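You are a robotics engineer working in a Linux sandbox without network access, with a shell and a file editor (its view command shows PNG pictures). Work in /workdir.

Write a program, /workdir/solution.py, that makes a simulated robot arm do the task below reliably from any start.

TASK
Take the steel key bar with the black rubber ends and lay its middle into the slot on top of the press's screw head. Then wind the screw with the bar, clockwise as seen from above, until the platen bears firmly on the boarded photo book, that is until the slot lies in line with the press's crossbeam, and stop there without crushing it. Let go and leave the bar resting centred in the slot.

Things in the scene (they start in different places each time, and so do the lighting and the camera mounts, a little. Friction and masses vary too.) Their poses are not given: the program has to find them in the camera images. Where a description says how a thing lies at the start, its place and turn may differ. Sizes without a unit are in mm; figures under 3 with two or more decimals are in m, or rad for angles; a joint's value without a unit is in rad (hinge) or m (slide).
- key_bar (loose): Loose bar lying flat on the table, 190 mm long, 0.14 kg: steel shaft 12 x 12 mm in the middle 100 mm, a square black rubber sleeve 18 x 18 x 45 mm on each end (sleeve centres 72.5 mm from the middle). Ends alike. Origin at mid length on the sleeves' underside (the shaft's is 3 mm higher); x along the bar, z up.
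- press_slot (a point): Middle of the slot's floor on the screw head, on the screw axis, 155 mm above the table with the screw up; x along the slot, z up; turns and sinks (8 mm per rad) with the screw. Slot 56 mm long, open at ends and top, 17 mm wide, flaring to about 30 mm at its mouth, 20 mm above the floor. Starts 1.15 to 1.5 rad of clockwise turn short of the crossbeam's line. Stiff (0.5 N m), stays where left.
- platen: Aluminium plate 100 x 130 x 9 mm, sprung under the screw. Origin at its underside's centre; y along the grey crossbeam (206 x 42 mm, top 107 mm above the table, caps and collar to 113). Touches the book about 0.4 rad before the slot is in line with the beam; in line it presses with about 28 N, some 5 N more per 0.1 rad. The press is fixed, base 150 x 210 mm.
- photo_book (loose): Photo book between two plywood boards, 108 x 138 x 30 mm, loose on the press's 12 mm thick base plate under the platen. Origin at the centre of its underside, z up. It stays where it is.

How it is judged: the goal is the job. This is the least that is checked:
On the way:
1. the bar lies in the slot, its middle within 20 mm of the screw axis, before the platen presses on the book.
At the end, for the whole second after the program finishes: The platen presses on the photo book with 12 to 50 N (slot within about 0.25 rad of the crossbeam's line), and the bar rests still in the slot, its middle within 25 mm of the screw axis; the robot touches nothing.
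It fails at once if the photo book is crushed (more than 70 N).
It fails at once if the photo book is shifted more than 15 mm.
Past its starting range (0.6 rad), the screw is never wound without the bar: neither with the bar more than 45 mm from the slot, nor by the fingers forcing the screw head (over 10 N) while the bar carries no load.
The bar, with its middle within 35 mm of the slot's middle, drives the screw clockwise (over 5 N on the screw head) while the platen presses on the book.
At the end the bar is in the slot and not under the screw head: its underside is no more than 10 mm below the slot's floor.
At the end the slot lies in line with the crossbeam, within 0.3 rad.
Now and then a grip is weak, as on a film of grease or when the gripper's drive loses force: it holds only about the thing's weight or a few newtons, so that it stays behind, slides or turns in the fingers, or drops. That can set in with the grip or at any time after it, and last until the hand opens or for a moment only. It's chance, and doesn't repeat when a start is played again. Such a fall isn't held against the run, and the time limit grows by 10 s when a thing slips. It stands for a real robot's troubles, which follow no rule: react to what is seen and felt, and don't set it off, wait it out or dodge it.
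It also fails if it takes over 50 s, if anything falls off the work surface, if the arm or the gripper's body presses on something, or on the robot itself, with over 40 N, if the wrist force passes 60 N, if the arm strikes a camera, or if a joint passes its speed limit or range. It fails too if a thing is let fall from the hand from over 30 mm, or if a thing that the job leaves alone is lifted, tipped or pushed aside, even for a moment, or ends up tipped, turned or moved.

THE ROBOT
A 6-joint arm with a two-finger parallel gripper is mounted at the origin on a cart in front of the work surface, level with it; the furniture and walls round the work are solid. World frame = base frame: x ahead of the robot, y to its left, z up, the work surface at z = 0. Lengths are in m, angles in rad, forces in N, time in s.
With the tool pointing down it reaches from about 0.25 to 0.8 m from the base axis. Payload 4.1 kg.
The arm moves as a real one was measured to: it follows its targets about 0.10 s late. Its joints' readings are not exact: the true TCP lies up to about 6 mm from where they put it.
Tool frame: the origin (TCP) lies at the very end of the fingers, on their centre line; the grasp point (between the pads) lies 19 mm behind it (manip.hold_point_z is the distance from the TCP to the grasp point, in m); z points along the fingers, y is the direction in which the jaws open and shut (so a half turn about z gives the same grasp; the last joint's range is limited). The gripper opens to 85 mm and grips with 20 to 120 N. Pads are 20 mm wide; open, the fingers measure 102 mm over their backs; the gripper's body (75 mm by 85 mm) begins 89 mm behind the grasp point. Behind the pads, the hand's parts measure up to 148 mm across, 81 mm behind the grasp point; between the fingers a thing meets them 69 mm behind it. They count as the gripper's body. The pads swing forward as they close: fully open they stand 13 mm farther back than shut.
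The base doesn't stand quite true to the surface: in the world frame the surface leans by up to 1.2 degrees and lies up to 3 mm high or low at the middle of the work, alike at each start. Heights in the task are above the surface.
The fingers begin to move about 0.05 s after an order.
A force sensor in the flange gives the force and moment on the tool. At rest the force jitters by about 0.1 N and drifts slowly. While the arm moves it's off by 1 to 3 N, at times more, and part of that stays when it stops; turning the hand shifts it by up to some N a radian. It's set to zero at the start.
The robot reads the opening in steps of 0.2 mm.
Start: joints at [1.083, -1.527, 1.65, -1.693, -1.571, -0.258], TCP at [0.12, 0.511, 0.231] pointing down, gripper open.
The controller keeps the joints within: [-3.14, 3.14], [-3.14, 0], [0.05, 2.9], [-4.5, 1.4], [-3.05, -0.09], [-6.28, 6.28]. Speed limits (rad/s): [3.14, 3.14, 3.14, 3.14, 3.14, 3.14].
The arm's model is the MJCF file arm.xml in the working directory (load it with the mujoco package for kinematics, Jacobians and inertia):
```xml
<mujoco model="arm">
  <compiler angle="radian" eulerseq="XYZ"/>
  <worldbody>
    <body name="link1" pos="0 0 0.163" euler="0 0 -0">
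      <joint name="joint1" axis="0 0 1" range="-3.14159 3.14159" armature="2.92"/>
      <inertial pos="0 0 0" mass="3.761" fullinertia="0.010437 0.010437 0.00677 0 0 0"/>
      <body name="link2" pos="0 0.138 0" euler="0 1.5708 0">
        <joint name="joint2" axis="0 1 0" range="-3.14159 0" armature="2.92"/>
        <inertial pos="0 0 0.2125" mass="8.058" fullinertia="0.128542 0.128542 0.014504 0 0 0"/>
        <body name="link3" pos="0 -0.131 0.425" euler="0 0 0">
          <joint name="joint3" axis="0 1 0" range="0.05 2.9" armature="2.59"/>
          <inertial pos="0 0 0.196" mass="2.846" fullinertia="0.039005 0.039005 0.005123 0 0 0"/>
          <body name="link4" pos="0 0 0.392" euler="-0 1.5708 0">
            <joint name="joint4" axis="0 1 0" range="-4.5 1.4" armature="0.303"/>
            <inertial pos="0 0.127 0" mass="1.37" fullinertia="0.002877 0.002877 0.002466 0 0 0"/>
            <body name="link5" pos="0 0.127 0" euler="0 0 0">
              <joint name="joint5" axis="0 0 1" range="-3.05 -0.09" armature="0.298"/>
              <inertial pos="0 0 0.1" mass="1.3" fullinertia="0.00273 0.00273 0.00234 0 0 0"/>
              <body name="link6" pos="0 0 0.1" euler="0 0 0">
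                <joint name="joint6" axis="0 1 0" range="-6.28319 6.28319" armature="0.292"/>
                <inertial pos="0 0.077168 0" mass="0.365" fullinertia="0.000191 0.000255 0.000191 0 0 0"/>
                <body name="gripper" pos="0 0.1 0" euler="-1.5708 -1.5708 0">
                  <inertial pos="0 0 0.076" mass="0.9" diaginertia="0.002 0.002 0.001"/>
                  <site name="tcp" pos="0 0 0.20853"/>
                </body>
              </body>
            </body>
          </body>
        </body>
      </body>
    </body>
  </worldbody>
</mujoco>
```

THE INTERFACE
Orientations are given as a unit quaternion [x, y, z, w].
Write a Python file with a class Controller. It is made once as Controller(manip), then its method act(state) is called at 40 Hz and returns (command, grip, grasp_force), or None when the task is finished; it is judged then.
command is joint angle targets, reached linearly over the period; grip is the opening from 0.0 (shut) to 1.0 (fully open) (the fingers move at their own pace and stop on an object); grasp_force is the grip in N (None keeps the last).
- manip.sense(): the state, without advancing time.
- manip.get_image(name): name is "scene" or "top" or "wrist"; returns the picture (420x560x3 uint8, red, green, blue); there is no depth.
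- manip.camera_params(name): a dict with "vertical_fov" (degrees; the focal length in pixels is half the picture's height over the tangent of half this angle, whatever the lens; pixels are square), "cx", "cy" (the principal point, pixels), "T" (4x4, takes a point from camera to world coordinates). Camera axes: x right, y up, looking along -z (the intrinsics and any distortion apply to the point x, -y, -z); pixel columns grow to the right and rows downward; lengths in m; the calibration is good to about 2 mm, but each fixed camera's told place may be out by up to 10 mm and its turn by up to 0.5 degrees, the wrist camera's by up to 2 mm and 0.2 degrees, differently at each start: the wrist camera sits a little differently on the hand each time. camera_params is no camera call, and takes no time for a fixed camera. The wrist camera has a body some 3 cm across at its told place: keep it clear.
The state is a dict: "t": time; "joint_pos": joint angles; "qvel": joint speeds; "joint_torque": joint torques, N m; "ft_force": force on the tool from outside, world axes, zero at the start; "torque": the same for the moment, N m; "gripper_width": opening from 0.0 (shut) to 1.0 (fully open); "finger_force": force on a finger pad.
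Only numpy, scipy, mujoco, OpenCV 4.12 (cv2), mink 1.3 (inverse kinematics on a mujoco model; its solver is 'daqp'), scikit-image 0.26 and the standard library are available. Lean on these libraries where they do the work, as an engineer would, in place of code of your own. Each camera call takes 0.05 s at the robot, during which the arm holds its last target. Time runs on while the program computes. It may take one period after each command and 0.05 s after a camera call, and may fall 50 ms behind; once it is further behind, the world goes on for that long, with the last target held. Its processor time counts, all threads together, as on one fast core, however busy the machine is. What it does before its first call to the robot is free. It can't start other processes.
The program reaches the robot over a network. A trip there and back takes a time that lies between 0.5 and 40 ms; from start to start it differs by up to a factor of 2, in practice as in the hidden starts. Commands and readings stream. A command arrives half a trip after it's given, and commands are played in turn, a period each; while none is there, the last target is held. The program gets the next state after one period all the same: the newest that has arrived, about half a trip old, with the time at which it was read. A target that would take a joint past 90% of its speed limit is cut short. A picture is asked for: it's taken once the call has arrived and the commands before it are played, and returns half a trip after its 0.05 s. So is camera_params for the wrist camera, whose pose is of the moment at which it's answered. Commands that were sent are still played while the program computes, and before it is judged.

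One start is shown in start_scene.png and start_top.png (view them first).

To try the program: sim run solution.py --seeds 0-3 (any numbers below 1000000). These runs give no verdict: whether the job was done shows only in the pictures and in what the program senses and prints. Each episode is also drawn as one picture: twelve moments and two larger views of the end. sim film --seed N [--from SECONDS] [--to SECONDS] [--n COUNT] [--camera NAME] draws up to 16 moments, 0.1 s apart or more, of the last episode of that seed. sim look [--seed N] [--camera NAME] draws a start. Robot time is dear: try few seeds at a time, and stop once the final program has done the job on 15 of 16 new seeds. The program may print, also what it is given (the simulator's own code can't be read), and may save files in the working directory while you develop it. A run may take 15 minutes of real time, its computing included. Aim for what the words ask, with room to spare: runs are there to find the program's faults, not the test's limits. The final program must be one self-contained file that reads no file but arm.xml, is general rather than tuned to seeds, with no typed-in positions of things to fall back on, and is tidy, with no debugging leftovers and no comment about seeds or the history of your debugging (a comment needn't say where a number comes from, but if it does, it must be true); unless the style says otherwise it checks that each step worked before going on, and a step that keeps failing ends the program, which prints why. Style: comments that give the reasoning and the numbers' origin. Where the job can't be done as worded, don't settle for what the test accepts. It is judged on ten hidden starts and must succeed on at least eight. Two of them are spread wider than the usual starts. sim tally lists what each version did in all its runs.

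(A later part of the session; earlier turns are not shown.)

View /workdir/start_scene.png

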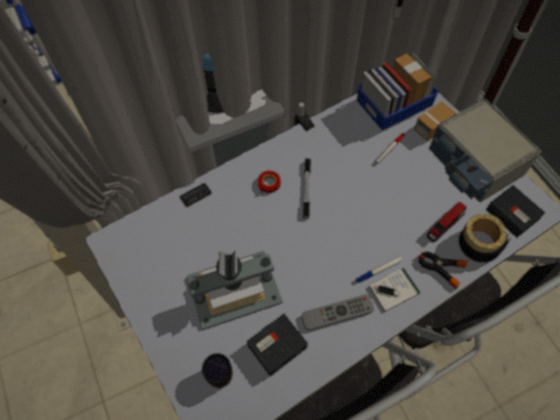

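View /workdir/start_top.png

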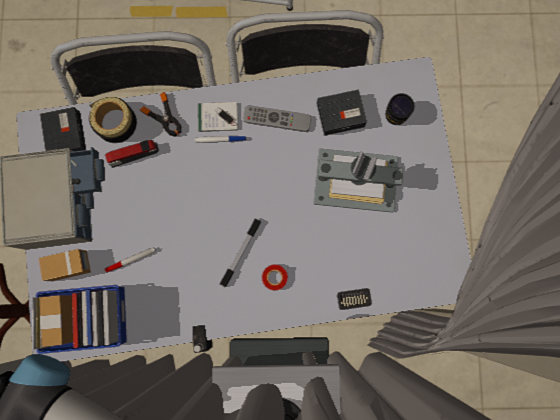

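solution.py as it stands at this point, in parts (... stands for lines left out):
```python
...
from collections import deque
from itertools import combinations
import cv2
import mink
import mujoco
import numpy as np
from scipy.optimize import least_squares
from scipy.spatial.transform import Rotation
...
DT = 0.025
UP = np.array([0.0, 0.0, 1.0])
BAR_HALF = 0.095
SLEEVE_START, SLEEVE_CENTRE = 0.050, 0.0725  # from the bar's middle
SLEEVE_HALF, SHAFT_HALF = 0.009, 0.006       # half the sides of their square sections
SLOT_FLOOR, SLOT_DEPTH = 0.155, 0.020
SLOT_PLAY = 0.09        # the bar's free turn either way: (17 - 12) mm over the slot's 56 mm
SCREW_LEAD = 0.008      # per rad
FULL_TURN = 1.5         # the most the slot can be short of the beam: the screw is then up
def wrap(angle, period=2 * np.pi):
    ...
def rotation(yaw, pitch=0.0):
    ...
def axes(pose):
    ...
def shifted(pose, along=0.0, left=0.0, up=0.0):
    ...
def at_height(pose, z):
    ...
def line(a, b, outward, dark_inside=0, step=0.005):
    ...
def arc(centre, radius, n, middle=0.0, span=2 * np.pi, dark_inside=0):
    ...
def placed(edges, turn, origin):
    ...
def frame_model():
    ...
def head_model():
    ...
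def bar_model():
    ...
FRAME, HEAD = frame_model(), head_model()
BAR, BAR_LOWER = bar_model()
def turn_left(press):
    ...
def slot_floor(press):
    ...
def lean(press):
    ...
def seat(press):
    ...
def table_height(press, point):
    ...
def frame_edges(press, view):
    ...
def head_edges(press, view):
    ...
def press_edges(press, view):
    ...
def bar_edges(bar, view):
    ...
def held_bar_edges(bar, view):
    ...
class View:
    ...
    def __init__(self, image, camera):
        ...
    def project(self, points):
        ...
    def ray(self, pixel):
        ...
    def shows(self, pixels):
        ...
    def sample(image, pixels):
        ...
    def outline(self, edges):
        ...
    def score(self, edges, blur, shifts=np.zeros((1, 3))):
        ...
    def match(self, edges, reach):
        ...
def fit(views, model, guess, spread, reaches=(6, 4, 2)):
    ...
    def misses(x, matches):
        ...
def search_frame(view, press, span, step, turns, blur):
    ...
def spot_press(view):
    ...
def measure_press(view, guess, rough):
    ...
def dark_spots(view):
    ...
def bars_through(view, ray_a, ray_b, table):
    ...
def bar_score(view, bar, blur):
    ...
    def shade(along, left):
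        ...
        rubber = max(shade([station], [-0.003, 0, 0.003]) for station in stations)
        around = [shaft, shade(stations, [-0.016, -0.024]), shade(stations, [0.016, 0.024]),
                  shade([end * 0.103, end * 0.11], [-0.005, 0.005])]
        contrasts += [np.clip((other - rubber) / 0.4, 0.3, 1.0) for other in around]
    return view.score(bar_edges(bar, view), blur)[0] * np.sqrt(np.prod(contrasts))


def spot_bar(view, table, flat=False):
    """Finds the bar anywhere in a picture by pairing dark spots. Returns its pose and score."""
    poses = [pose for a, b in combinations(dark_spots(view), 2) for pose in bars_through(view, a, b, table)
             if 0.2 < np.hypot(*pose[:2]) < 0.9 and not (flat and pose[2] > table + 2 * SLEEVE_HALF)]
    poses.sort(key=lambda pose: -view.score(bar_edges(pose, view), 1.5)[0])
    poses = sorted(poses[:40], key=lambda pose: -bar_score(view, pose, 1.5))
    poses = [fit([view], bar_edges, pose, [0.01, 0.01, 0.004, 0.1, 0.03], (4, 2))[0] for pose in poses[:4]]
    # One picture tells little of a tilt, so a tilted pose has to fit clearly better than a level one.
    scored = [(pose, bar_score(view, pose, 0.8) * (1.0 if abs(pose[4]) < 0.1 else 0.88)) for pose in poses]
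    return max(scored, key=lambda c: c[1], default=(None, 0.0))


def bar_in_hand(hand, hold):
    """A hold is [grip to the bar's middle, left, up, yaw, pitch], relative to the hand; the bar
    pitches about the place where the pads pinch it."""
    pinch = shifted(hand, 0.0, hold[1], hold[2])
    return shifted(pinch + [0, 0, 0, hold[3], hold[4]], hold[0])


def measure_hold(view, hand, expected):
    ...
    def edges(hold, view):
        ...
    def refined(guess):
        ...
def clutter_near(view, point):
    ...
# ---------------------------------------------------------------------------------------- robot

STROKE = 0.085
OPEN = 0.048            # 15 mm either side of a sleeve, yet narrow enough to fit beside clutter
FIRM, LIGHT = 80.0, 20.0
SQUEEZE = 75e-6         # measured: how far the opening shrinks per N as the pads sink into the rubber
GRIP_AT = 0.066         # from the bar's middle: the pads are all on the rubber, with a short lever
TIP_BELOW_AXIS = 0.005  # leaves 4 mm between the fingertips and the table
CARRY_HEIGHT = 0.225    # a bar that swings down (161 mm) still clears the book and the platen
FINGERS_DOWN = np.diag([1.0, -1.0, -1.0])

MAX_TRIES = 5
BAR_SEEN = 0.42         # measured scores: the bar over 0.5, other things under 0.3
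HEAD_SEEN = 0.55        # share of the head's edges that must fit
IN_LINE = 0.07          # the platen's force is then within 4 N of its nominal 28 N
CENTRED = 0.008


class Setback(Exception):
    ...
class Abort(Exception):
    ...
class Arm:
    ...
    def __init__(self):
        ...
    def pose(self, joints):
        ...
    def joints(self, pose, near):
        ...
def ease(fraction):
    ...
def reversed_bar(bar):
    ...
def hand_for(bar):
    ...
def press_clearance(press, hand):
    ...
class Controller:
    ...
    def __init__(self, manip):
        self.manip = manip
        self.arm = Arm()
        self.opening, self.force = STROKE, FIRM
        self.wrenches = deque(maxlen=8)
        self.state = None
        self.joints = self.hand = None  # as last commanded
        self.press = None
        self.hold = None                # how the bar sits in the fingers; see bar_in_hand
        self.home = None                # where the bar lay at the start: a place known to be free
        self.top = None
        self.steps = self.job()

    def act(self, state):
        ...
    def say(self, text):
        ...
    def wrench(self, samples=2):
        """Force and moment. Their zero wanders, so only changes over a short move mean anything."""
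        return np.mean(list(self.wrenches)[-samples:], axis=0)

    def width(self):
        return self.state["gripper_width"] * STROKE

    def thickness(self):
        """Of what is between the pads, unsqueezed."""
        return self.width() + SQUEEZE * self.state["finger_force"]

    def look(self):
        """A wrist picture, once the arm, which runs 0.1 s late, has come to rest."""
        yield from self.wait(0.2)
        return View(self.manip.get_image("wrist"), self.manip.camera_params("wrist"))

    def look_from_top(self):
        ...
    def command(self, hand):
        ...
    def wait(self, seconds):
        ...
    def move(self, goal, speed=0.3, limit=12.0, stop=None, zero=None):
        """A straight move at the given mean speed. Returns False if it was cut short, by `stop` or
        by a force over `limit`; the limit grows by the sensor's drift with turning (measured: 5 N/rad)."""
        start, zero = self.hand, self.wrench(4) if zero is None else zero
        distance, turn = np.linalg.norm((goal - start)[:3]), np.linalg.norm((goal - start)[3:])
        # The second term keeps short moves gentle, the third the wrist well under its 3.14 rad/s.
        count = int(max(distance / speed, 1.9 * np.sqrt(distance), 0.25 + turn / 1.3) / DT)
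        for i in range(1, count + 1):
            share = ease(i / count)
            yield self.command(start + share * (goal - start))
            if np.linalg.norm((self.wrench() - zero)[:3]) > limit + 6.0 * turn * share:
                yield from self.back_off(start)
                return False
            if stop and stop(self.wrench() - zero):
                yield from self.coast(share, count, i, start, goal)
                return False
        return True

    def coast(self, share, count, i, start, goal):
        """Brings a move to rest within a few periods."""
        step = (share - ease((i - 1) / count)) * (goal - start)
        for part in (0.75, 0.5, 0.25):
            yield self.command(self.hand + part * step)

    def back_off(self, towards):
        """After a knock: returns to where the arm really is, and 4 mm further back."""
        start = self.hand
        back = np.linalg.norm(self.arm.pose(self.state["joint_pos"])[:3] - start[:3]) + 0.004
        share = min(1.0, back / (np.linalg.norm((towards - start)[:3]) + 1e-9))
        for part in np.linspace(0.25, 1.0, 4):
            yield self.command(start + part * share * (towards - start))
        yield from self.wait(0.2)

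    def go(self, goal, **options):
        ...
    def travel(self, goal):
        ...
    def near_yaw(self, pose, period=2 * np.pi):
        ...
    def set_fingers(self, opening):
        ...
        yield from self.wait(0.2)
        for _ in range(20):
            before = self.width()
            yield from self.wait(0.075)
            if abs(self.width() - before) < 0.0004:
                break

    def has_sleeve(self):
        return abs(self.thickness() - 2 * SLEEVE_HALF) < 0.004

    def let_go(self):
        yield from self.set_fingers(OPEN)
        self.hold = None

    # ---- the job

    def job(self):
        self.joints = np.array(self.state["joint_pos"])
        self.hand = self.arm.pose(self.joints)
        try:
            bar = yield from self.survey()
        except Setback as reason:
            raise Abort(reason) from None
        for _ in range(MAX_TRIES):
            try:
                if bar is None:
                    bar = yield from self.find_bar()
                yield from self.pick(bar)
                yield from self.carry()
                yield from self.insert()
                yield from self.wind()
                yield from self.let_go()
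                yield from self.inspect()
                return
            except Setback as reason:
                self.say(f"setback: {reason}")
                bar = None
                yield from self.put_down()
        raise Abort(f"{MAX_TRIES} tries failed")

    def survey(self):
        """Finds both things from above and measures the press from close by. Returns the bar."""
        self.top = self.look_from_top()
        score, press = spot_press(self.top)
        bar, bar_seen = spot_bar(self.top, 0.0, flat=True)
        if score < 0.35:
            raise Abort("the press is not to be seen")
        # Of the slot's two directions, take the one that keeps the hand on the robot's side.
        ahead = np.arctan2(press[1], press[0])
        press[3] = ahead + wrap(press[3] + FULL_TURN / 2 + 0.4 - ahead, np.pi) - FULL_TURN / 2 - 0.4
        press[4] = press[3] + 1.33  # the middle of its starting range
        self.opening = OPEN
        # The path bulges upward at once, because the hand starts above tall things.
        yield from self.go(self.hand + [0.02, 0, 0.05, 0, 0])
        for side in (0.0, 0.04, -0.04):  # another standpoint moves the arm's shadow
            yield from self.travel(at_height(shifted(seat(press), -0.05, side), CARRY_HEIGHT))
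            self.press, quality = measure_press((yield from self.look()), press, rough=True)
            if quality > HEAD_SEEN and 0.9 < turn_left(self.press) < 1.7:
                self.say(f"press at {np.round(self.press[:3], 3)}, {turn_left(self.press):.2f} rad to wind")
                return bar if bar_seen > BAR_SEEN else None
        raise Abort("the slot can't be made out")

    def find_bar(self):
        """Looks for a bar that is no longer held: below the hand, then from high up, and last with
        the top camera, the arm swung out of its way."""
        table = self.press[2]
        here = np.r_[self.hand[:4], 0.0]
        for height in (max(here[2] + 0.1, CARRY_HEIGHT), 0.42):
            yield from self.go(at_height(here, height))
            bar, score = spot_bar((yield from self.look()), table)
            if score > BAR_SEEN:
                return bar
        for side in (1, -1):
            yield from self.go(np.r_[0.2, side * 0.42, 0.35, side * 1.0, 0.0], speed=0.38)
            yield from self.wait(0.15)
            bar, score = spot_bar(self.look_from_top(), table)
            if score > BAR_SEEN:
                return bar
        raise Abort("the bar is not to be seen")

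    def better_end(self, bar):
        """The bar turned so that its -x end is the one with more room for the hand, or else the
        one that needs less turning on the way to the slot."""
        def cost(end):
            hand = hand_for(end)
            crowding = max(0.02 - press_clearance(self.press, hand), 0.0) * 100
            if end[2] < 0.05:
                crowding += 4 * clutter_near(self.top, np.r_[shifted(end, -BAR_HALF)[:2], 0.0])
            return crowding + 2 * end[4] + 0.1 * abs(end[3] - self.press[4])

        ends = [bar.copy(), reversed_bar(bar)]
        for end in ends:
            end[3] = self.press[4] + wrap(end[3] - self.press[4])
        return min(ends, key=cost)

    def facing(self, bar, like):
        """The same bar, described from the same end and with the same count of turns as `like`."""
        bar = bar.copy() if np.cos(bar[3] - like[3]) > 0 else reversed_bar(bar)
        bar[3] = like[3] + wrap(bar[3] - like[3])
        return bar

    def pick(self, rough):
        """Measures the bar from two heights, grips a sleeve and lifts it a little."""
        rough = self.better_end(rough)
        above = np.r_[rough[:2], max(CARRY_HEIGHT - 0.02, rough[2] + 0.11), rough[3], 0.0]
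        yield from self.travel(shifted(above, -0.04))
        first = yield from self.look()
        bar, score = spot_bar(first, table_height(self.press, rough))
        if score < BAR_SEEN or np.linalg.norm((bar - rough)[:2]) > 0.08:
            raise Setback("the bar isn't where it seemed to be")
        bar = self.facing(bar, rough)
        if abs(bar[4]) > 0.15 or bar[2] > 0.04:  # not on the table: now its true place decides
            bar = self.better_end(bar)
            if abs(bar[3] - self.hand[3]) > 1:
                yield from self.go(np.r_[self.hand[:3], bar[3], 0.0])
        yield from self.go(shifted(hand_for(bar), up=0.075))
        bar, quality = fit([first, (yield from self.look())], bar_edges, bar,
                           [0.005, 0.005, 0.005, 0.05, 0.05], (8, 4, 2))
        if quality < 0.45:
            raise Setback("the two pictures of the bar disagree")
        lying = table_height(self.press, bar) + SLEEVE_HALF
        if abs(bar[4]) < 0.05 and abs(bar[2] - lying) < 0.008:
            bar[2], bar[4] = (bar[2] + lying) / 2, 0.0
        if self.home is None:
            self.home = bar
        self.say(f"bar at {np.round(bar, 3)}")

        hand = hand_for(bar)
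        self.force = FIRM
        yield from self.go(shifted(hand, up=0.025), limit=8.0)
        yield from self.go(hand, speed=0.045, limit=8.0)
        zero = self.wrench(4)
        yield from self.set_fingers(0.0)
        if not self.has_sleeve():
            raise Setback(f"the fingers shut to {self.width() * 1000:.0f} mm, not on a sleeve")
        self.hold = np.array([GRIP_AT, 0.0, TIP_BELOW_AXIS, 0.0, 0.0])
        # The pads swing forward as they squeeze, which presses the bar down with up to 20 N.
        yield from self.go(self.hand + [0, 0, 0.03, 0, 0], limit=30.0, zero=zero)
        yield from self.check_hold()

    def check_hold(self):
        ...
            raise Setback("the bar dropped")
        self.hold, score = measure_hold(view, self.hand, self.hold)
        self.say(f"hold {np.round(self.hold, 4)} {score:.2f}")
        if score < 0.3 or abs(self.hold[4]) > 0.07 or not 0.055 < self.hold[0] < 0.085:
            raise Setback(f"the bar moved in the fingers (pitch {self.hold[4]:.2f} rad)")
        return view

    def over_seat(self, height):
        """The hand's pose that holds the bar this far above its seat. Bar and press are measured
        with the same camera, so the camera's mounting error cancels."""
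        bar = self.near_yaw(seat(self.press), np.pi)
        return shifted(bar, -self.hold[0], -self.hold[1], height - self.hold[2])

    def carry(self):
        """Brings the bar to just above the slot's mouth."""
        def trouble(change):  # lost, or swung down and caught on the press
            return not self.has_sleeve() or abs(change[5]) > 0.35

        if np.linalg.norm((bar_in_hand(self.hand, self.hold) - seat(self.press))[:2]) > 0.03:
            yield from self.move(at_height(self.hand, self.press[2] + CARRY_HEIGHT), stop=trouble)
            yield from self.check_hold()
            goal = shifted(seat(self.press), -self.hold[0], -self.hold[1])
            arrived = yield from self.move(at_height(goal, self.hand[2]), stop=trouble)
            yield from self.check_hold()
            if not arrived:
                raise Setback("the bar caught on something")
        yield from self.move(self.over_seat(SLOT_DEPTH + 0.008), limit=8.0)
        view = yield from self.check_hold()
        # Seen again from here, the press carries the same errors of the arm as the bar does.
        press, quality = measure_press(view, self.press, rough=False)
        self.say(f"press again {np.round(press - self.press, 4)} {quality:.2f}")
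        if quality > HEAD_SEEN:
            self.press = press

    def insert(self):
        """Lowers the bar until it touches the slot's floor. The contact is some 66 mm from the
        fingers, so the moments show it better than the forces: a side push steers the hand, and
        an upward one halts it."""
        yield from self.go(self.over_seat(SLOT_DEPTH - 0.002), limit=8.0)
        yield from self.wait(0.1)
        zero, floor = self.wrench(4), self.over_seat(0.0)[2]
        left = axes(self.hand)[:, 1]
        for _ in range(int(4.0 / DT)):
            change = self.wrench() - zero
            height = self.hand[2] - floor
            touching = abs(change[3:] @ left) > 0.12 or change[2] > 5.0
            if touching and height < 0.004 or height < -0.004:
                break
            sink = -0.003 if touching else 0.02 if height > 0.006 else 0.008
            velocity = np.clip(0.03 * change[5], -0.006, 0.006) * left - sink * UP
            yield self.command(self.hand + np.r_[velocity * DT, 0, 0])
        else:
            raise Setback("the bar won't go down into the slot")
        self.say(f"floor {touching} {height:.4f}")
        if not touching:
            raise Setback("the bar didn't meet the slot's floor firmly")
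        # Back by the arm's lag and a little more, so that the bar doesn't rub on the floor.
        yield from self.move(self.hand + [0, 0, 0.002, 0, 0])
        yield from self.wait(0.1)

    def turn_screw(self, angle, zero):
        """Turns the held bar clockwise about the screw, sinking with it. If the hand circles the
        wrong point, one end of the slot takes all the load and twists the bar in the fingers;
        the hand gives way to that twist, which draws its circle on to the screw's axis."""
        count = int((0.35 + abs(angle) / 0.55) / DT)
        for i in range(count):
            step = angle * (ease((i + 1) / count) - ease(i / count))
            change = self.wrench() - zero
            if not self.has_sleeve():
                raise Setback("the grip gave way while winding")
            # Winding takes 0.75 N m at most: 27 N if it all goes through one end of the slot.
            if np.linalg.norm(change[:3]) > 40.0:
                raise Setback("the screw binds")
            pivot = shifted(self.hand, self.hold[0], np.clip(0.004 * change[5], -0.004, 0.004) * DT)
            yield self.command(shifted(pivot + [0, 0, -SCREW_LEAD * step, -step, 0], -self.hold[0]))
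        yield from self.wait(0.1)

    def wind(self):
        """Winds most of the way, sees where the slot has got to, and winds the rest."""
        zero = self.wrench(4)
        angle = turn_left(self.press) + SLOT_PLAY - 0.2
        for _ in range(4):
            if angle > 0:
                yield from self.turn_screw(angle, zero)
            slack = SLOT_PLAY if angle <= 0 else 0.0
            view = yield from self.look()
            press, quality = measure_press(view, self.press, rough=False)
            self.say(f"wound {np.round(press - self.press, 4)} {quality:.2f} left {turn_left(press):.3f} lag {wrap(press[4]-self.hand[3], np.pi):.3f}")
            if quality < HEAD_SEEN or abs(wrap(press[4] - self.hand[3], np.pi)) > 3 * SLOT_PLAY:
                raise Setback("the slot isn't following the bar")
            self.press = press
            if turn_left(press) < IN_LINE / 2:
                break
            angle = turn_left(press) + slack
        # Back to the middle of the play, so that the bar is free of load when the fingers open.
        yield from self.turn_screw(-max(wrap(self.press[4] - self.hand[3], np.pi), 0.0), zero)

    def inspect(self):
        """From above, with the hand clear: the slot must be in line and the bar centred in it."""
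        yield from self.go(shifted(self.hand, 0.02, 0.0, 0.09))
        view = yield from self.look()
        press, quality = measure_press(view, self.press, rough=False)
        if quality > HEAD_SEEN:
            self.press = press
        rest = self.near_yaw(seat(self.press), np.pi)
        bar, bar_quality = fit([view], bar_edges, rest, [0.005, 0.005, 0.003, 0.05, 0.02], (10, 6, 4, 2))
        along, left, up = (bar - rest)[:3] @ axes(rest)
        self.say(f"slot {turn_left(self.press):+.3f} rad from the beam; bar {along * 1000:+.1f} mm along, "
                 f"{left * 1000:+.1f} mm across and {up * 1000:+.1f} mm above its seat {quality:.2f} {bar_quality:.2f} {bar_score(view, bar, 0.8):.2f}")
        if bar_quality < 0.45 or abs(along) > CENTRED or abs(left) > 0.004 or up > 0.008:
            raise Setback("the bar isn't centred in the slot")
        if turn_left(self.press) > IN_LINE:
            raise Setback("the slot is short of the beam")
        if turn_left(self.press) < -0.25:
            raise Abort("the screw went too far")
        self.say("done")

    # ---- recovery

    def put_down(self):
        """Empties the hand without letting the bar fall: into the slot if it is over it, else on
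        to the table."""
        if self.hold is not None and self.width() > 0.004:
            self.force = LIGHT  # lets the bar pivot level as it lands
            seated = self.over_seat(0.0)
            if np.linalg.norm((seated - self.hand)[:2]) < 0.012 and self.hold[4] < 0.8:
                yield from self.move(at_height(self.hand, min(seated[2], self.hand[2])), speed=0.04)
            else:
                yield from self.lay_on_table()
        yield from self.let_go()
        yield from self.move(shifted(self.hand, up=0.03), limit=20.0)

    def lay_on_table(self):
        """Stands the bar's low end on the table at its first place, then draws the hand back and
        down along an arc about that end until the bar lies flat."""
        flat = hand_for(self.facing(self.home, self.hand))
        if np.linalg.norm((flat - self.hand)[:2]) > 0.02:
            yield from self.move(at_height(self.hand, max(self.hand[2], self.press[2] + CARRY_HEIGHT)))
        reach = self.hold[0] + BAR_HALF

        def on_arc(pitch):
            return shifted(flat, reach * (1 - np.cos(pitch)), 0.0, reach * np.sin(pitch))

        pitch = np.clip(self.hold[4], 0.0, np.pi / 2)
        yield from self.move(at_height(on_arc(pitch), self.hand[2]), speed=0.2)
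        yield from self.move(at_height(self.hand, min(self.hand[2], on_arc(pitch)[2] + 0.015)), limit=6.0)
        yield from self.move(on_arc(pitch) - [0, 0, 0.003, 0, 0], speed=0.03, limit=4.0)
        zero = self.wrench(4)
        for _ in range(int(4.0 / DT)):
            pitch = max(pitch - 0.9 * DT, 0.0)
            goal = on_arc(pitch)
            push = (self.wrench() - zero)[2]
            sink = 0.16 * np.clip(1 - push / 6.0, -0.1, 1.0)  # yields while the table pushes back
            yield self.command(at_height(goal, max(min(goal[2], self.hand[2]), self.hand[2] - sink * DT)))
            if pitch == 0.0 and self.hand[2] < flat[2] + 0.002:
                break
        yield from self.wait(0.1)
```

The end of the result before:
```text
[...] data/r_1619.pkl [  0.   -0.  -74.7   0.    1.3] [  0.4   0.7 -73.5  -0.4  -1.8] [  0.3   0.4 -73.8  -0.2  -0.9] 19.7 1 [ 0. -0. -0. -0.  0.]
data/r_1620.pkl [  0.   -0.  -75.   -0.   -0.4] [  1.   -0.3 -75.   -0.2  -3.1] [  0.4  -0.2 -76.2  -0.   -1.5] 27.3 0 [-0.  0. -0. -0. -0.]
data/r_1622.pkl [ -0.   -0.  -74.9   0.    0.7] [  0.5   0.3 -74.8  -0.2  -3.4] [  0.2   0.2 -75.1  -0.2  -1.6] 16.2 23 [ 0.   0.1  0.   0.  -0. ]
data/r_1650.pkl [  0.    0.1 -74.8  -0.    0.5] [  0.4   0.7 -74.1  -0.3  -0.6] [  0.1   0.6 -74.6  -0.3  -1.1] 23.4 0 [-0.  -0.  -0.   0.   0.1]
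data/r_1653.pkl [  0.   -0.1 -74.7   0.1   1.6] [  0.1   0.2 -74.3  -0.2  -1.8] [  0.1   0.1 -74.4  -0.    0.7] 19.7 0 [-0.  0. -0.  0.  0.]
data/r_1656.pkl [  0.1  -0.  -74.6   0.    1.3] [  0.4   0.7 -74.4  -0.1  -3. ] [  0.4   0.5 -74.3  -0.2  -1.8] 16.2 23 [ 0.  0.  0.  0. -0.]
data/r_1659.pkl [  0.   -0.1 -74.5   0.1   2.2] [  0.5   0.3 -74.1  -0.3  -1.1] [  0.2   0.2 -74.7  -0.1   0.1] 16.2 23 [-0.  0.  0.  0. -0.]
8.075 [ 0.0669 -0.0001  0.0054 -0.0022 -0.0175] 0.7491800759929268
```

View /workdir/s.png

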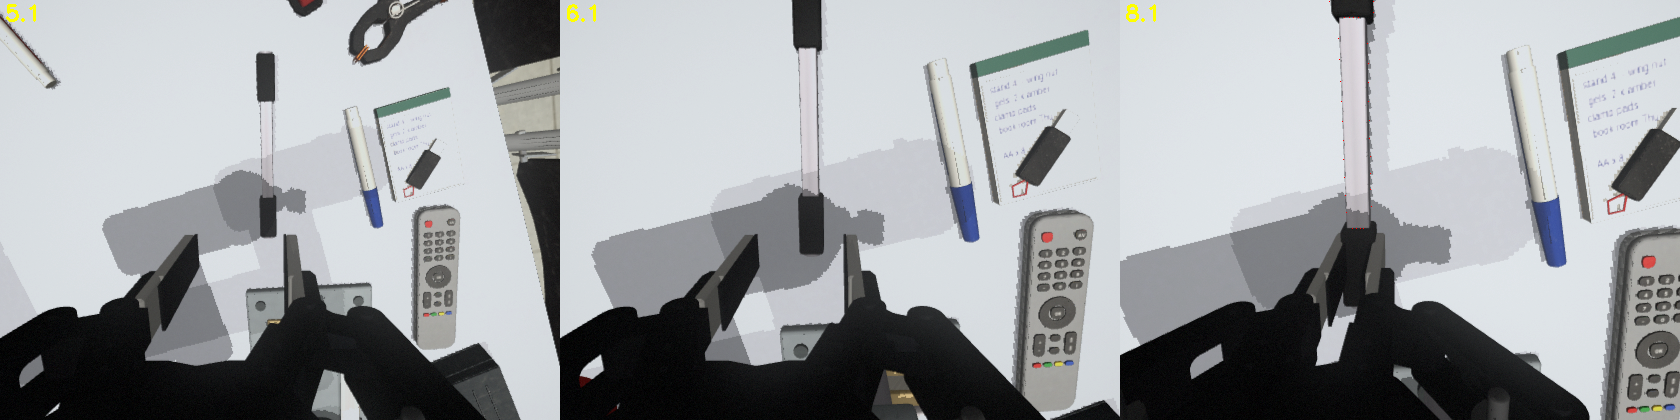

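```bash
cd /workdir; python -c "
import pickle
for s in pickle.load(open('data/r_1620.pkl','rb'))[1]:
  if 7.25<s['t']<7.7: print(round(s['t'],3),round(s['gripper_width']*85,1),round(s['finger_force'],1),s['ft_force'].round(1))"
```

```text
7.275 34.6 0.0 [0.4 0.2 0.4]
7.3 30.9 0.0 [0.9 0.2 0.4]
7.325 27.3 0.3 [0.7 0.3 0.9]
7.35 23.6 13.0 [-24.6   2.   27.9]
7.375 20.1 16.1 [-35.1   0.9  32.7]
7.4 16.2 24.8 [-13.6   2.2  21.7]
7.425 13.3 66.5 [-13.1   1.5  20.9]
7.45 12.2 80.8 [-10.4   1.3  17. ]
7.475 12.2 80.5 [-10.8   1.4  16.7]
7.5 12.2 80.4 [-10.8   1.4  16.3]
7.525 12.2 80.4 [-10.6   1.2  16.4]
7.55 12.2 80.4 [-10.8   1.3  16.3]
7.575 12.2 80.4 [-10.7   1.4  16.2]
7.6 12.2 80.3 [-10.3   1.4  15.4]
7.625 12.2 79.9 [-8.1  1.6 10.4]
7.65 12.2 79.0 [ 0.6  1.  -1.8]
7.675 12.2 79.0 [ 0.7  0.5 -3.2]
```

```bash
cd /workdir; cat > t6.py <<'E'
from solution import *
import pickle,glob
np.set_printoptions(precision=4,suppress=True,linewidth=160)
sh,L=pickle.load(open('data/r_1620.pkl','rb'))
hand=sh[3][4]; ims=[]
g=np.stack(np.meshgrid(np.linspace(-.04,.16,801),np.linspace(.06,-.16,881),[0.]),-1)[:,:,0]@axes(hand).T+np.r_[hand[:2],0.006]
for k in(2,3,4,5):
    v=View(*sh[k][2:4]); ims.append(v.sample(v.grey,v.project(g)))
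for k in (0,2,3):
    r=cv2.matchTemplate(ims[k][500:,200:],ims[1][540:840,300:700],cv2.TM_CCOEFF_NORMED); _,m,_,l=cv2.minMaxLoc(r); print(k,m,(np.array(l)-[100,40])/4)
cv2.imwrite('m.png',np.hstack([np.exp(i)*1.4 for i in ims[:3]]))
for f in sorted(glob.glob('data/r_16*')):
    sh,L=pickle.load(open(f,'rb'))
    v=View(*sh[5][2:4]); hand=sh[5][4]
    print(f,fit([v],lambda h,v:held_bar_edges(bar_in_hand(hand,h),v),sh[5][5],[.005,.002,.01,.004,.2]),[(round(s['gripper_width']*85,1),round(s['finger_force']),s['ft_force'].round()) for s in L if s['finger_force']>0][:3])
E
python t6.py
```

```text
0 0.9509618282318115 [-1.   -0.75]
2 0.978493332862854 [0.5  0.25]
3 0.9539221525192261 [-1.25 -1.  ]
data/r_1618.pkl (array([ 0.0665,  0.0014,  0.0087, -0.0011,  0.0405]), np.float64(0.8064516129032258)) [(17.3, 7, array([-6.,  1.,  6.])), (14.2, 50, array([-13.,  -1.,  16.])), (12.0, 81, array([-11.,  -1.,   9.]))]
data/r_1619.pkl (array([ 0.0658, -0.0002,  0.0069,  0.0005,  0.0067]), np.float64(0.9032258064516129)) [(19.7, 1, array([-2., -1.,  1.])), (16.2, 23, array([-8., -2., 19.])), (13.3, 65, array([-14.,  -2.,  28.]))]
data/r_1620.pkl (array([ 0.067 , -0.0002,  0.0061, -0.002 , -0.0052]), np.float64(0.9310344827586207)) [(27.3, 0, array([1., 0., 1.])), (23.6, 13, array([-25.,   2.,  28.])), (20.1, 16, array([-35.,   1.,  33.]))]
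data/r_1622.pkl (array([ 0.0661,  0.    ,  0.0056, -0.0001, -0.0288]), np.float64(0.9655172413793104)) [(16.2, 23, array([-6., -1., 14.])), (13.3, 64, array([-9., -2., 19.])), (12.0, 80, array([-7., -2., 12.]))]
data/r_1650.pkl (array([ 0.0661, -0.0007,  0.0087,  0.0011,  0.0383]), np.float64(0.8709677419354839)) [(23.4, 0, array([ 3., -2.,  0.])), (19.7, 1, array([4., 1., 3.])), (16.2, 24, array([-4., -2., 19.]))]
data/r_1653.pkl (array([ 0.0655, -0.0004,  0.0072,  0.0008, -0.0003]), np.float64(0.967741935483871)) [(19.7, 0, array([ 0., -6.,  0.])), (16.2, 23, array([-6., -5., 18.])), (13.3, 64, array([-11.,  -5.,  27.]))]
data/r_1656.pkl (array([ 0.066 ,  0.0005,  0.0067,  0.0009, -0.0026]), np.float64(0.8387096774193549)) [(16.2, 23, array([-6., -2., 14.])), (13.3, 64, array([-9., -4., 18.])), (12.0, 80, array([-6., -3., 12.]))]
data/r_1659.pkl (array([ 0.0663,  0.0006,  0.0069, -0.    , -0.008 ]), np.float64(1.0)) [(16.2, 23, array([-8.,  2., 18.])), (13.3, 65, array([-13.,   0.,  27.])), (12.2, 80, array([-11.,   1.,  19.]))]
[ WARN:0@0.388] global loadsave.cpp:1063 imwrite_ Unsupported depth image for selected encoder is fallbacked to CV_8U.
```

```bash
cd /workdir; python - <<'E'
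s=open('part_vision.py').read()
i=s.index('def spot_bar'); j=s.index('def bar_in_hand')
s=s[:i]+'''def spot_bar(views, table, flat=False):
    """Finds the bar anywhere in the first picture by pairing dark spots; further pictures settle
    its height and tilt. Returns its pose and score."""
    def score(pose, blur):
        return np.mean([bar_score(view, pose, blur) for view in views])

    first = views[0]
    poses = [pose for a, b in combinations(dark_spots(first), 2) for pose in bars_through(first, a, b, table)
             if 0.2 < np.hypot(*pose[:2]) < 0.9 and not (flat and pose[2] > table + 2 * SLEEVE_HALF)]
    poses.sort(key=lambda pose: -first.score(bar_edges(pose, first), 1.5)[0])
    poses = sorted(poses[:40], key=lambda pose: -score(pose, 1.5))
    poses = [fit(views, bar_edges, pose, [0.01, 0.01, 0.004 * len(views), 0.1, 0.03 * len(views)],
                 (4 * len(views), 4, 2))[0] for pose in poses[:4]]
    # Tilt shows little from above, so a tilted pose has to fit clearly better than a level one.
    scored = [(pose, score(pose, 0.8) * (1.0 if abs(pose[4]) < 0.1 else 0.88)) for pose in poses]
    return max(scored, key=lambda c: c[1], default=(None, 0.0))


'''+s[j:]
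open('part_vision.py','w').write(s)

s=open('part_ctrl.py').read()
def rep(a,b):
    global s
    assert s.count(a)==1,(s.count(a),a); s=s.replace(a,b)
def between(a,b,new):
    global s
    i=s.index(a); j=s.index(b,i) if b else len(s); s=s[:i]+new+s[j:]
rep("TIP_BELOW_AXIS = 0.005  # leaves 4 mm between the fingertips and the table","TIP_BELOW_AXIS = 0.003  # the fingertips clear the table by 6 mm, more than the camera's error")
rep("FINGERS_DOWN =","GOOD_HOLD = np.array([GRIP_AT, 0.0, TIP_BELOW_AXIS, 0.0, 0.0])\nFINGERS_DOWN =")
rep("MAX_TRIES = 5","MAX_TRIES = 4           # a fifth would not fit into the time allowed")
rep('''        self.home = None                # where the bar lay at the start: a place known to be free
''','''        self.gripped_at = None          # the hand's pose at the latest grip
        self.home = None                # and at the first, where there is room to lay the bar down
''')
between("    def thickness(self)","    def look(self)",'''    def holding(self):
        """Whether the fingers squeeze something as thick as a sleeve, and firmly."""
        force = self.state["finger_force"]
        return force > FIRM / 2 and abs(self.width() + SQUEEZE * force - 2 * SLEEVE_HALF) < 0.004

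    def empty(self):
        return self.width() < 0.004

''')
between("    def has_sleeve","    def let_go","")
between("            if stop and stop(","    def back_off",'''            if stop and stop(self.wrench() - zero):
                step = (share - ease((i - 1) / count)) * (goal - start)
                for part in (0.75, 0.5, 0.25):  # brake over a few periods
                    yield self.command(self.hand + part * step)
                return False
        return True

''')
rep("spot_bar(self.top, 0.0, flat=True)","spot_bar([self.top], 0.0, flat=True)")
rep('''        # The path bulges upward at once, because the hand starts above tall things.
        yield from self.go(self.hand + [0.02, 0, 0.05, 0, 0])''','''        yield from self.go(self.hand + [0, 0, 0.05, 0, 0])  # it sets out over the tallest clutter''')
between("    def find_bar","    def better_end",'''    def find_bar(self):
        """Looks for a bar that is no longer held: below the hand, then from high up, and last with
        the top camera, the arm swung out of its way."""
        table = self.press[2]
        bearing = np.arctan2(self.hand[1], self.hand[0])
        below = np.r_[self.hand[:2], max(self.hand[2], CARRY_HEIGHT + 0.03), self.hand[3], 0.0]
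        high = np.r_[0.55 * np.cos(bearing), 0.55 * np.sin(bearing), 0.40, bearing, 0.0]
        for standpoint in (below, high):
            yield from self.go(standpoint)
            bar, score = spot_bar([(yield from self.look())], table)
            if score > BAR_SEEN:
                return bar
        for side in (1, -1):
            yield from self.go(np.r_[0.25, side * 0.42, 0.35, side * 1.0, 0.0], speed=0.38)
            yield from self.wait(0.15)
            bar, score = spot_bar([self.look_from_top()], table)
            if score > BAR_SEEN:
                return bar
        raise Abort("the bar is not to be seen")

''')
rep('''            return crowding + 2 * end[4]''','''            crowding += 50 * max(abs(np.hypot(*hand[:2]) - 0.52) - 0.22, 0.0)  # near the ends of the reach
            return crowding + 2 * end[4]''')
between("    def facing","    def over_seat",'''    def measure_bar(self, rough):
        """Measures the bar from high up and again from just over the sleeve to be gripped, where
        the hand stays."""
        rough = self.better_end(rough)
        above = np.r_[rough[:2], max(CARRY_HEIGHT - 0.02, rough[2] + 0.11), rough[3], 0.0]
        yield from self.travel(shifted(above, -0.04))
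        views = [(yield from self.look())]
        if self.home is not None:  # after a slip it may lean on something, and the screw may have turned
            yield from self.go(shifted(self.hand, left=0.07))
            views.append((yield from self.look()))
            if np.linalg.norm((rough - self.press)[:2]) < 0.05:
                self.update_press(views[0])
        bar, score = spot_bar(views, table_height(self.press, rough))
        if score < BAR_SEEN:
            raise Setback("the bar isn't where it seemed to be")
        bar = bar if np.cos(bar[3] - self.hand[3]) > 0 else reversed_bar(bar)
        bar = self.near_yaw(bar)
        if self.home is not None or np.linalg.norm((bar - rough)[:2]) > 0.03:
            bar = self.better_end(bar)
            yield from self.go(at_height(np.r_[hand_for(bar)[:4], 0.0], self.hand[2]))
        if abs(bar[4]) > 1.0 or press_clearance(self.press, hand_for(bar)) < -0.005:
            raise Abort("the bar lies where the hand can't get at it")
        yield from self.go(shifted(hand_for(bar), up=0.075))
        views.append((yield from self.look()))
        bar, quality = fit(views, bar_edges, bar, [0.005, 0.005, 0.005, 0.05, 0.05], (8, 4, 2))
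        if quality < 0.45:
            raise Setback("the pictures of the bar disagree")
        lying = table_height(self.press, bar) + SLEEVE_HALF
        if abs(bar[4]) < 0.05 and abs(bar[2] - lying) < 0.008:  # flat: the press tells its height too
            bar[2], bar[4] = (bar[2] + lying) / 2, 0.0
        self.say(f"bar at {np.round(bar, 3)}")
        return bar

    def pick(self, bar):
        """Grips a sleeve and lifts the bar a little."""
        hand = hand_for(bar)
        self.force = FIRM
        yield from self.go(shifted(hand, up=0.025), limit=8.0)
        yield from self.go(hand, speed=0.045, limit=8.0)
        zero = self.wrench(4)
        # The pads swing forward as they shut and would wedge the bar against what it lies on, so
        # they take the last 20 mm slowly while the hand draws back by about as much as they swing.
        self.opening = 0.030
        for share in np.linspace(0.0, 1.0, 20):
            self.opening = 0.030 - 0.020 * share
            yield self.command(shifted(hand, up=0.002 * share))
        yield from self.set_fingers(0.0)
        if not self.holding():
            raise Setback(f"no firm grip on a sleeve: {self.width() * 1000:.0f} mm, "
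                          f"{self.state['finger_force']:.0f} N")
        self.hold, self.gripped_at = GOOD_HOLD, self.hand
        if self.home is None:
            self.home = self.hand
        yield from self.go(self.hand + [0, 0, 0.03, 0, 0], limit=25.0, zero=zero)
        yield from self.check_hold()

    def check_hold(self):
        """Measures the bar in the fingers and requires it to be level. Returns the picture."""
        view = yield from self.look()
        if self.empty():
            raise Setback("the bar dropped")
        self.hold, score = measure_hold(view, self.hand, GOOD_HOLD)
        self.say(f"hold {np.round(self.hold, 4)} {score:.2f}")
        if score < 0.25 or abs(self.hold[4]) > 0.08 or abs(self.hold[0] - GRIP_AT) > 0.015:
            raise Setback(f"the bar moved in the fingers (pitch {self.hold[4]:.2f} rad)")
        if not self.holding():
            raise Setback("the grip has gone weak")
        return view

    def update_press(self, view):
        """Takes the press's pose from a new picture, if the head shows well enough in it."""
        press, quality = measure_press(view, self.press, rough=False)
        self.say(f"press again {np.round(press - self.press, 4)} {quality:.2f}")
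        if quality > HEAD_SEEN:
            self.press = press
        return quality > HEAD_SEEN

''')
rep('''                yield from self.pick(bar)
''','''                bar = yield from self.measure_bar(bar)
                yield from self.pick(bar)
''')
rep("        self.opening = 0.030\n","")
between("    def carry","    def insert",'''    def carry(self):
        """Brings the bar to just above the slot's mouth, looking at it after each leg."""
        def trouble(change):  # the grip failed, or the bar swung down and caught on the press
            return not self.holding() or abs(change[5]) > 0.35

        def leg(goal, speed):
            arrived = yield from self.move(goal, speed=speed, stop=trouble)
            view = yield from self.check_hold()
            if not arrived:
                raise Setback("the bar caught on something")
            return view

        if np.linalg.norm((bar_in_hand(self.hand, self.hold) - self.press)[:2]) > 0.03:
            height = self.press[2] + CARRY_HEIGHT
            yield from leg(at_height(self.hand, height), 0.25)
            if self.hand[4] != 0.0:
                yield from leg(np.r_[self.hand[:4], 0.0], 0.2)
            yield from leg(at_height(shifted(seat(self.press), -self.hold[0], -self.hold[1]), height), 0.2)
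        # Seen again from here, the press carries the same errors of the arm as the bar does.
        self.update_press((yield from leg(self.over_seat(SLOT_DEPTH + 0.008), 0.1)))

''')
rep('''        yield from self.go(self.over_seat(SLOT_DEPTH - 0.002), limit=8.0)
''','''        yield from self.go(self.over_seat(SLOT_DEPTH + 0.004), limit=8.0)
''')
rep("touching and height < 0.004 or height < -0.004","touching and height < 0.005 or height < -0.005")
rep("0.02 if height > 0.006 else","0.025 if height > 0.007 else")
rep("            if not self.has_sleeve():\n                raise Setback(\"the grip gave","            if not self.holding():\n                raise Setback(\"the grip gave")
between("    def wind","    def inspect",'''    def wind(self):
        """Winds most of the way, sees where the slot has got to, and winds the rest."""
        def lag():  # of the slot behind the hand
            return wrap(self.press[4] - self.hand[3], np.pi)

        zero = self.wrench(4)
        short = 0.2  # the first turn stops this much early, so that no error of it can crush the book
        for _ in range(4):
            if turn_left(self.press) < IN_LINE / 2:
                break
            angle = turn_left(self.press) + max(SLOT_PLAY - lag(), 0.0)
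            yield from self.turn_screw(angle - short if angle > 2 * short else angle, zero)
            if not self.update_press((yield from self.look())) or abs(lag()) > 3 * SLOT_PLAY:
                raise Setback("the slot isn't following the bar")
            self.say(f"wound left {turn_left(self.press):.3f} lag {lag():.3f}")
        # Back to the middle of the play, so that the bar is free of load when the fingers open.
        yield from self.turn_screw(-lag(), zero)

''')
rep('''        press, quality = measure_press(view, self.press, rough=False)
        if quality > HEAD_SEEN:
            self.press = press
        rest =''','''        self.update_press(view)
        rest =''')
rep("{quality:.2f} {bar_quality:.2f}","{bar_quality:.2f}")
between("    def put_down",None,'''    def put_down(self):
        """Empties the hand without letting the bar fall: back where it was just lifted from, into
        the slot if it is over it, and else on to the table."""
        if self.hold is not None and not self.empty():
            self.force = LIGHT  # lets the bar pivot level as it lands
            off_axis = (seat(self.press) - shifted(self.hand, GRIP_AT))[:2]
            seated = seat(self.press)[2] - TIP_BELOW_AXIS
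            if np.linalg.norm(off_axis) < 0.012 and self.hold[4] < 0.8:
                if self.hand[2] > seated + 0.003:
                    yield from self.move(np.r_[self.hand[:2] + off_axis, seated, self.hand[3:]], speed=0.04)
            elif np.linalg.norm((self.hand - self.gripped_at)[:3]) < 0.04:
                yield from self.move(self.gripped_at, speed=0.04)
            else:
                yield from self.lay_on_table()
        yield from self.let_go()
        yield from self.move(shifted(self.hand, up=0.04), limit=20.0)

    def lay_on_table(self):
        """Takes the drooping bar back the way it came and stands its low end on the table, then
        draws the hand back and down along an arc about that end until the bar lies flat."""
        def dropped(change):
            return self.empty()

        def on_arc(pitch):
            reach = self.hold[0] + BAR_HALF
            return shifted(self.home, reach * (1 - np.cos(pitch)), 0.0, reach * np.sin(pitch))

        if np.linalg.norm((self.home - self.hand)[:2]) > 0.02:
            for height in (CARRY_HEIGHT, CARRY_HEIGHT + 0.12):  # the second clears all of the press
                yield from self.move(at_height(self.hand, self.press[2] + height))
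                back = yield from self.move(at_height(self.home, self.hand[2]), speed=0.15, stop=dropped)
                if back or self.empty():
                    break
            else:
                raise Abort("the slipped bar is caught on something")
            self.hold = measure_hold((yield from self.look()), self.hand, GOOD_HOLD)[0]
        pitch = np.clip(self.hold[4], 0.0, np.pi / 2)
        self.say(f"laying {self.hold}")
        standing = on_arc(pitch)
        for goal, speed, limit in [(at_height(standing, self.hand[2]), 0.15, 12.0),
                                   (at_height(standing, min(self.hand[2], standing[2] + 0.02)), 0.2, 6.0),
                                   (standing - [0, 0, 0.003, 0, 0], 0.03, 4.0)]:
            if self.empty() or not (yield from self.move(goal, speed, limit, dropped)):
                break
        zero = self.wrench(4)
        for _ in range(int(4.0 / DT)):
            if self.empty() or (pitch == 0.0 and self.hand[2] < self.home[2] + 0.002):
                break
            pitch = max(pitch - 0.9 * DT, 0.0)
            goal = on_arc(pitch)
            push = (self.wrench() - zero)[2]
            sink = 0.16 * np.clip(1 - push / 6.0, -0.1, 1.0)  # yields while the table pushes back
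            yield self.command(at_height(goal, max(min(goal[2], self.hand[2]), self.hand[2] - sink * DT)))
        yield from self.wait(0.1)
''')
open('part_ctrl.py','w').write(s)
E
cat >> part_dev.py <<'E'
# fault injection: FAULT=(phase, delay, opening mm, duration, hide)
_D=Controller
class Controller(_D):
    phase=None; f0=None; over=False
    def carry(s): s.mark('carry'); yield from super().carry()
    def wind(s): s.mark('wind'); yield from super().wind()
    def insert(s): s.mark('insert'); yield from super().insert()
    def pick(s,b): s.mark('pick'); yield from super().pick(b)
    def mark(s,n):
        if FAULT and FAULT[0]==n and s.f0 is None: s.f0=s.state['t']+FAULT[1]
    def act(s,st):
        on=s.f0 is not None and not s.over and st['t']>=s.f0
        if on and (st['t']>s.f0+FAULT[3] or s.opening>.04): s.over=True; on=False; print('fault over',st['t'])
        st2=st
        if on and FAULT[4] and st['finger_force']>0.5: st2=dict(st,finger_force=80.,gripper_width=12/85)
        r=super().act(st2)
        if on and r is not None: r=(r[0],max(r[1],FAULT[2]/85),r[2])
        return r
E
cat > mk.sh <<'E'
cat part_vision.py part_ctrl.py > solution.py; (cat solution.py part_dev.py; echo "FAULT=${1:-None}") > dev.py
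E
sed -i '/^MAX_TRIES=3/d' part_dev.py
sh mk.sh "('carry',0.4,17.7,99,True)"; sim run dev.py --seeds 4;  sh mk.sh "('wind',1.5,17.7,99,False)"; sim run dev.py --seeds 9
```

```text
seed 4: stopped at 8.55 s: the program stopped with an error, or used up its computing time (8.55 s, 0.84 s of it while the program computed)
  peaks (forces smoothed over 0.04 s; joint_speed as a share of its limit): {'wrist_N': 3.19, 'joint_speed': 0.55}
  printed:
    Traceback (most recent call last):
      File "/workdir/dev.py", line 995, in act
        r=super().act(st2)
      File "/workdir/dev.py", line 974, in act
        try: r=super().act(st)
               ~~~~~~~~~~~^^^^
      File "/workdir/dev.py", line 535, in act
        return next(self.steps, None)
      File "/workdir/dev.py", line 651, in job
        yield from self.carry()
      File "/workdir/dev.py", line 984, in carry
        def carry(s): s.mark('carry'); yield from super().carry()
                                       ^^^^^^^^^^^^^^^^^^^^^^^^^^
      File "/workdir/dev.py", line 814, in carry
        if np.linalg.norm((bar_in_hand(self.hand, self.hold) - self.press)[:2]) > 0.03:
                           ~~~~~~~~~~~~~~~~~~~~~~~~~~~~~~~~~~^~~~~~~~~~~~
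    ValueError: operands could not be broadcast together with shapes (5,) (7,) 
      3.2 s  press at [ 0.62  -0.087  0.001], 1.35 rad to wind
      6.2 s  bar at [0.639 0.184 0.013 1.316 0.   ]
      8.5 s  hold [ 0.0671 -0.      0.0028  0.003   0.0594] 0.77
    data/r_1857.pkl
seed 4 drawn, picture: /workdir/pics/film_19_4.png
1 run
seed 9: stopped at 8.50 s: the program stopped with an error, or used up its computing time (8.5 s, 0.85 s of it while the program computed)
  peaks (forces smoothed over 0.04 s; joint_speed as a share of its limit): {'wrist_N': 3.19, 'joint_speed': 0.6}
  printed:
    Traceback (most recent call last):
      File "/workdir/dev.py", line 995, in act
        r=super().act(st2)
      File "/workdir/dev.py", line 974, in act
        try: r=super().act(st)
               ~~~~~~~~~~~^^^^
      File "/workdir/dev.py", line 535, in act
        return next(self.steps, None)
      File "/workdir/dev.py", line 651, in job
        yield from self.carry()
      File "/workdir/dev.py", line 984, in carry
        def carry(s): s.mark('carry'); yield from super().carry()
                                       ^^^^^^^^^^^^^^^^^^^^^^^^^^
      File "/workdir/dev.py", line 814, in carry
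        if np.linalg.norm((bar_in_hand(self.hand, self.hold) - self.press)[:2]) > 0.03:
                           ~~~~~~~~~~~~~~~~~~~~~~~~~~~~~~~~~~^~~~~~~~~~~~
    ValueError: operands could not be broadcast together with shapes (5,) (7,) 
      3.4 s  press at [ 0.593 -0.181  0.002], 1.50 rad to wind
      6.1 s  bar at [0.571 0.129 0.014 1.305 0.   ]
      8.4 s  hold [ 0.0664 -0.0008  0.0031  0.0012 -0.002 ] 0.83
    data/r_1882.pkl
seed 9 drawn, picture: /workdir/pics/film_20_9.png
1 run
```

```bash
cd /workdir; sed -i 's/(bar_in_hand(self.hand, self.hold) - self.press)\[:2\]/bar_in_hand(self.hand, self.hold)[:2] - self.press[:2]/; s/(rough - self.press)\[:2\]/rough[:2] - self.press[:2]/' part_ctrl.py; grep -n "self.press)\[" part_ctrl.py; sh mk.sh "('carry',0.4,17.7,99,True)"; sim run dev.py --seeds 4;  sh mk.sh "('wind',1.5,17.7,99,False)"; sim run dev.py --seeds 9; python - <<'E'
import pickle,cv2,numpy as np
a=pickle.load(open('data/r_1620.pkl','rb'))[0][4][2]; b=pickle.load(open('data/r_1857.pkl','rb'))[0][4][2]
cv2.imwrite('m.png',cv2.resize(np.hstack([a[:330,170:310],b[:330,170:310]])[...,::-1]*1.6,None,fx=3,fy=3))
E
```

View /workdir/m.png

```text
478:            seated = seat(self.press)[2] - TIP_BELOW_AXIS
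seed 4: ran (37.61 s, 1.59 s of it while the program computed)
  peaks (forces smoothed over 0.04 s; joint_speed as a share of its limit): {'wrist_N': 10.13, 'joint_speed': 0.79}
  printed:
      3.2 s  press at [ 0.62  -0.087  0.001], 1.35 rad to wind
      6.1 s  bar at [0.639 0.184 0.013 1.316 0.   ]
      8.5 s  hold [ 0.0669  0.      0.003   0.0005 -0.0062] 0.83
      9.6 s  hold [0.1017 0.0036 0.0029 0.     1.8436] 0.24
      9.6 s  setback: the bar moved in the fingers (pitch 1.84 rad)
      9.6 s  laying [0.10165379 0.0035968  0.00286587 0.00002763 1.84360932]
    fault over 15.075
     22.1 s  bar at [ 0.627  0.136  0.013 -1.803  0.   ]
     24.5 s  hold [ 0.065  -0.0001  0.0035 -0.0007 -0.0117] 0.84
     25.6 s  hold [ 0.065  -0.0001  0.0033 -0.0003 -0.0141] 0.83
     27.2 s  hold [ 0.0649 -0.0003  0.0034  0.     -0.0084] 0.70
     28.0 s  hold [ 0.0648 -0.0003  0.0034 -0.0001 -0.0081] 0.70
     28.0 s  press again [ 0.0002  0.0002 -0.0002 -0.0002 -0.003  -0.0002 -0.0002] 0.75
     30.0 s  floor True 0.0003
     33.2 s  press again [ 0.0006  0.0001  0.0009  0.0004 -1.14   -0.0017 -0.0013] 0.90
     33.2 s  wound left 0.210 lag 0.100
     34.3 s  press again [ 0.0001 -0.0002  0.0001  0.0005 -0.2127 -0.0003  0.0001] 0.93
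     34.3 s  wound left -0.004 lag 0.097
     36.2 s  press again [-0.0004 -0.0003  0.0001 -0.0002 -0.0008  0.      0.0005] 0.96
     36.2 s  slot -0.004 rad from the beam; bar -0.2 mm along, +0.6 mm across and -0.5 mm above its seat 0.88 0.88
     36.2 s  done
    data/r_1921.pkl
seed 4 drawn, picture: /workdir/pics/film_21_4.png
1 run
seed 9: ran (31.09 s, 1.62 s of it while the program computed)
  peaks (forces smoothed over 0.04 s; joint_speed as a share of its limit): {'wrist_N': 9.8, 'joint_speed': 0.6}
  printed:
      3.4 s  press at [ 0.593 -0.181  0.002], 1.50 rad to wind
      6.1 s  bar at [0.571 0.129 0.014 1.305 0.   ]
      8.4 s  hold [ 0.0665 -0.0008  0.0031  0.0011 -0.0019] 0.84
      9.5 s  hold [ 0.0664 -0.0007  0.003   0.0021 -0.0067] 0.79
     11.1 s  hold [ 0.0664 -0.0007  0.0031  0.0008 -0.0007] 0.63
     11.8 s  hold [ 0.0664 -0.0007  0.0031  0.0005 -0.0007] 0.63
     11.8 s  press again [ 0.0001  0.0002 -0.0003 -0.      0.0019  0.0001 -0.0003] 0.77
     13.8 s  floor True 0.0005
     15.7 s  setback: the grip gave way while winding
    fault over 15.7333
     18.5 s  press again [-0.0009 -0.0003  0.0006  0.0004 -0.7184 -0.0014  0.0001] 0.93
     19.8 s  bar at [ 0.594 -0.182  0.158 -0.716  0.01 ]
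     22.1 s  hold [ 0.0658 -0.0012  0.0028  0.0069  0.0202] 0.72
     22.7 s  hold [ 0.0657 -0.0011  0.0028  0.006   0.0212] 0.71
     22.7 s  press again [ 0.0002  0.0003 -0.0002 -0.0002  0.0034 -0.0001 -0.0003] 0.73
     24.5 s  floor True 0.0017
     26.7 s  press again [-0.0002  0.0007  0.0012 -0.0001 -0.5689 -0.0009  0.0016] 0.97
     26.7 s  wound left 0.215 lag 0.105
     27.8 s  press again [-0.      0.0001  0.0004 -0.0001 -0.2139 -0.0002  0.0006] 0.95
     27.8 s  wound left 0.001 lag 0.105
     29.7 s  press again [-0.0006 -0.0005 -0.0005 -0.0001 -0.0014 -0.0005  0.001 ] 0.99
     29.7 s  slot -0.000 rad from the beam; bar -0.1 mm along, +1.2 mm across and -0.7 mm above its seat 0.88 0.84
     29.7 s  done
    data/r_1944.pkl
seed 9 drawn, picture: /workdir/pics/film_22_9.png
1 run
[ WARN:0@0.043] global loadsave.cpp:1063 imwrite_ Unsupported depth image for selected encoder is fallbacked to CV_8U.
```

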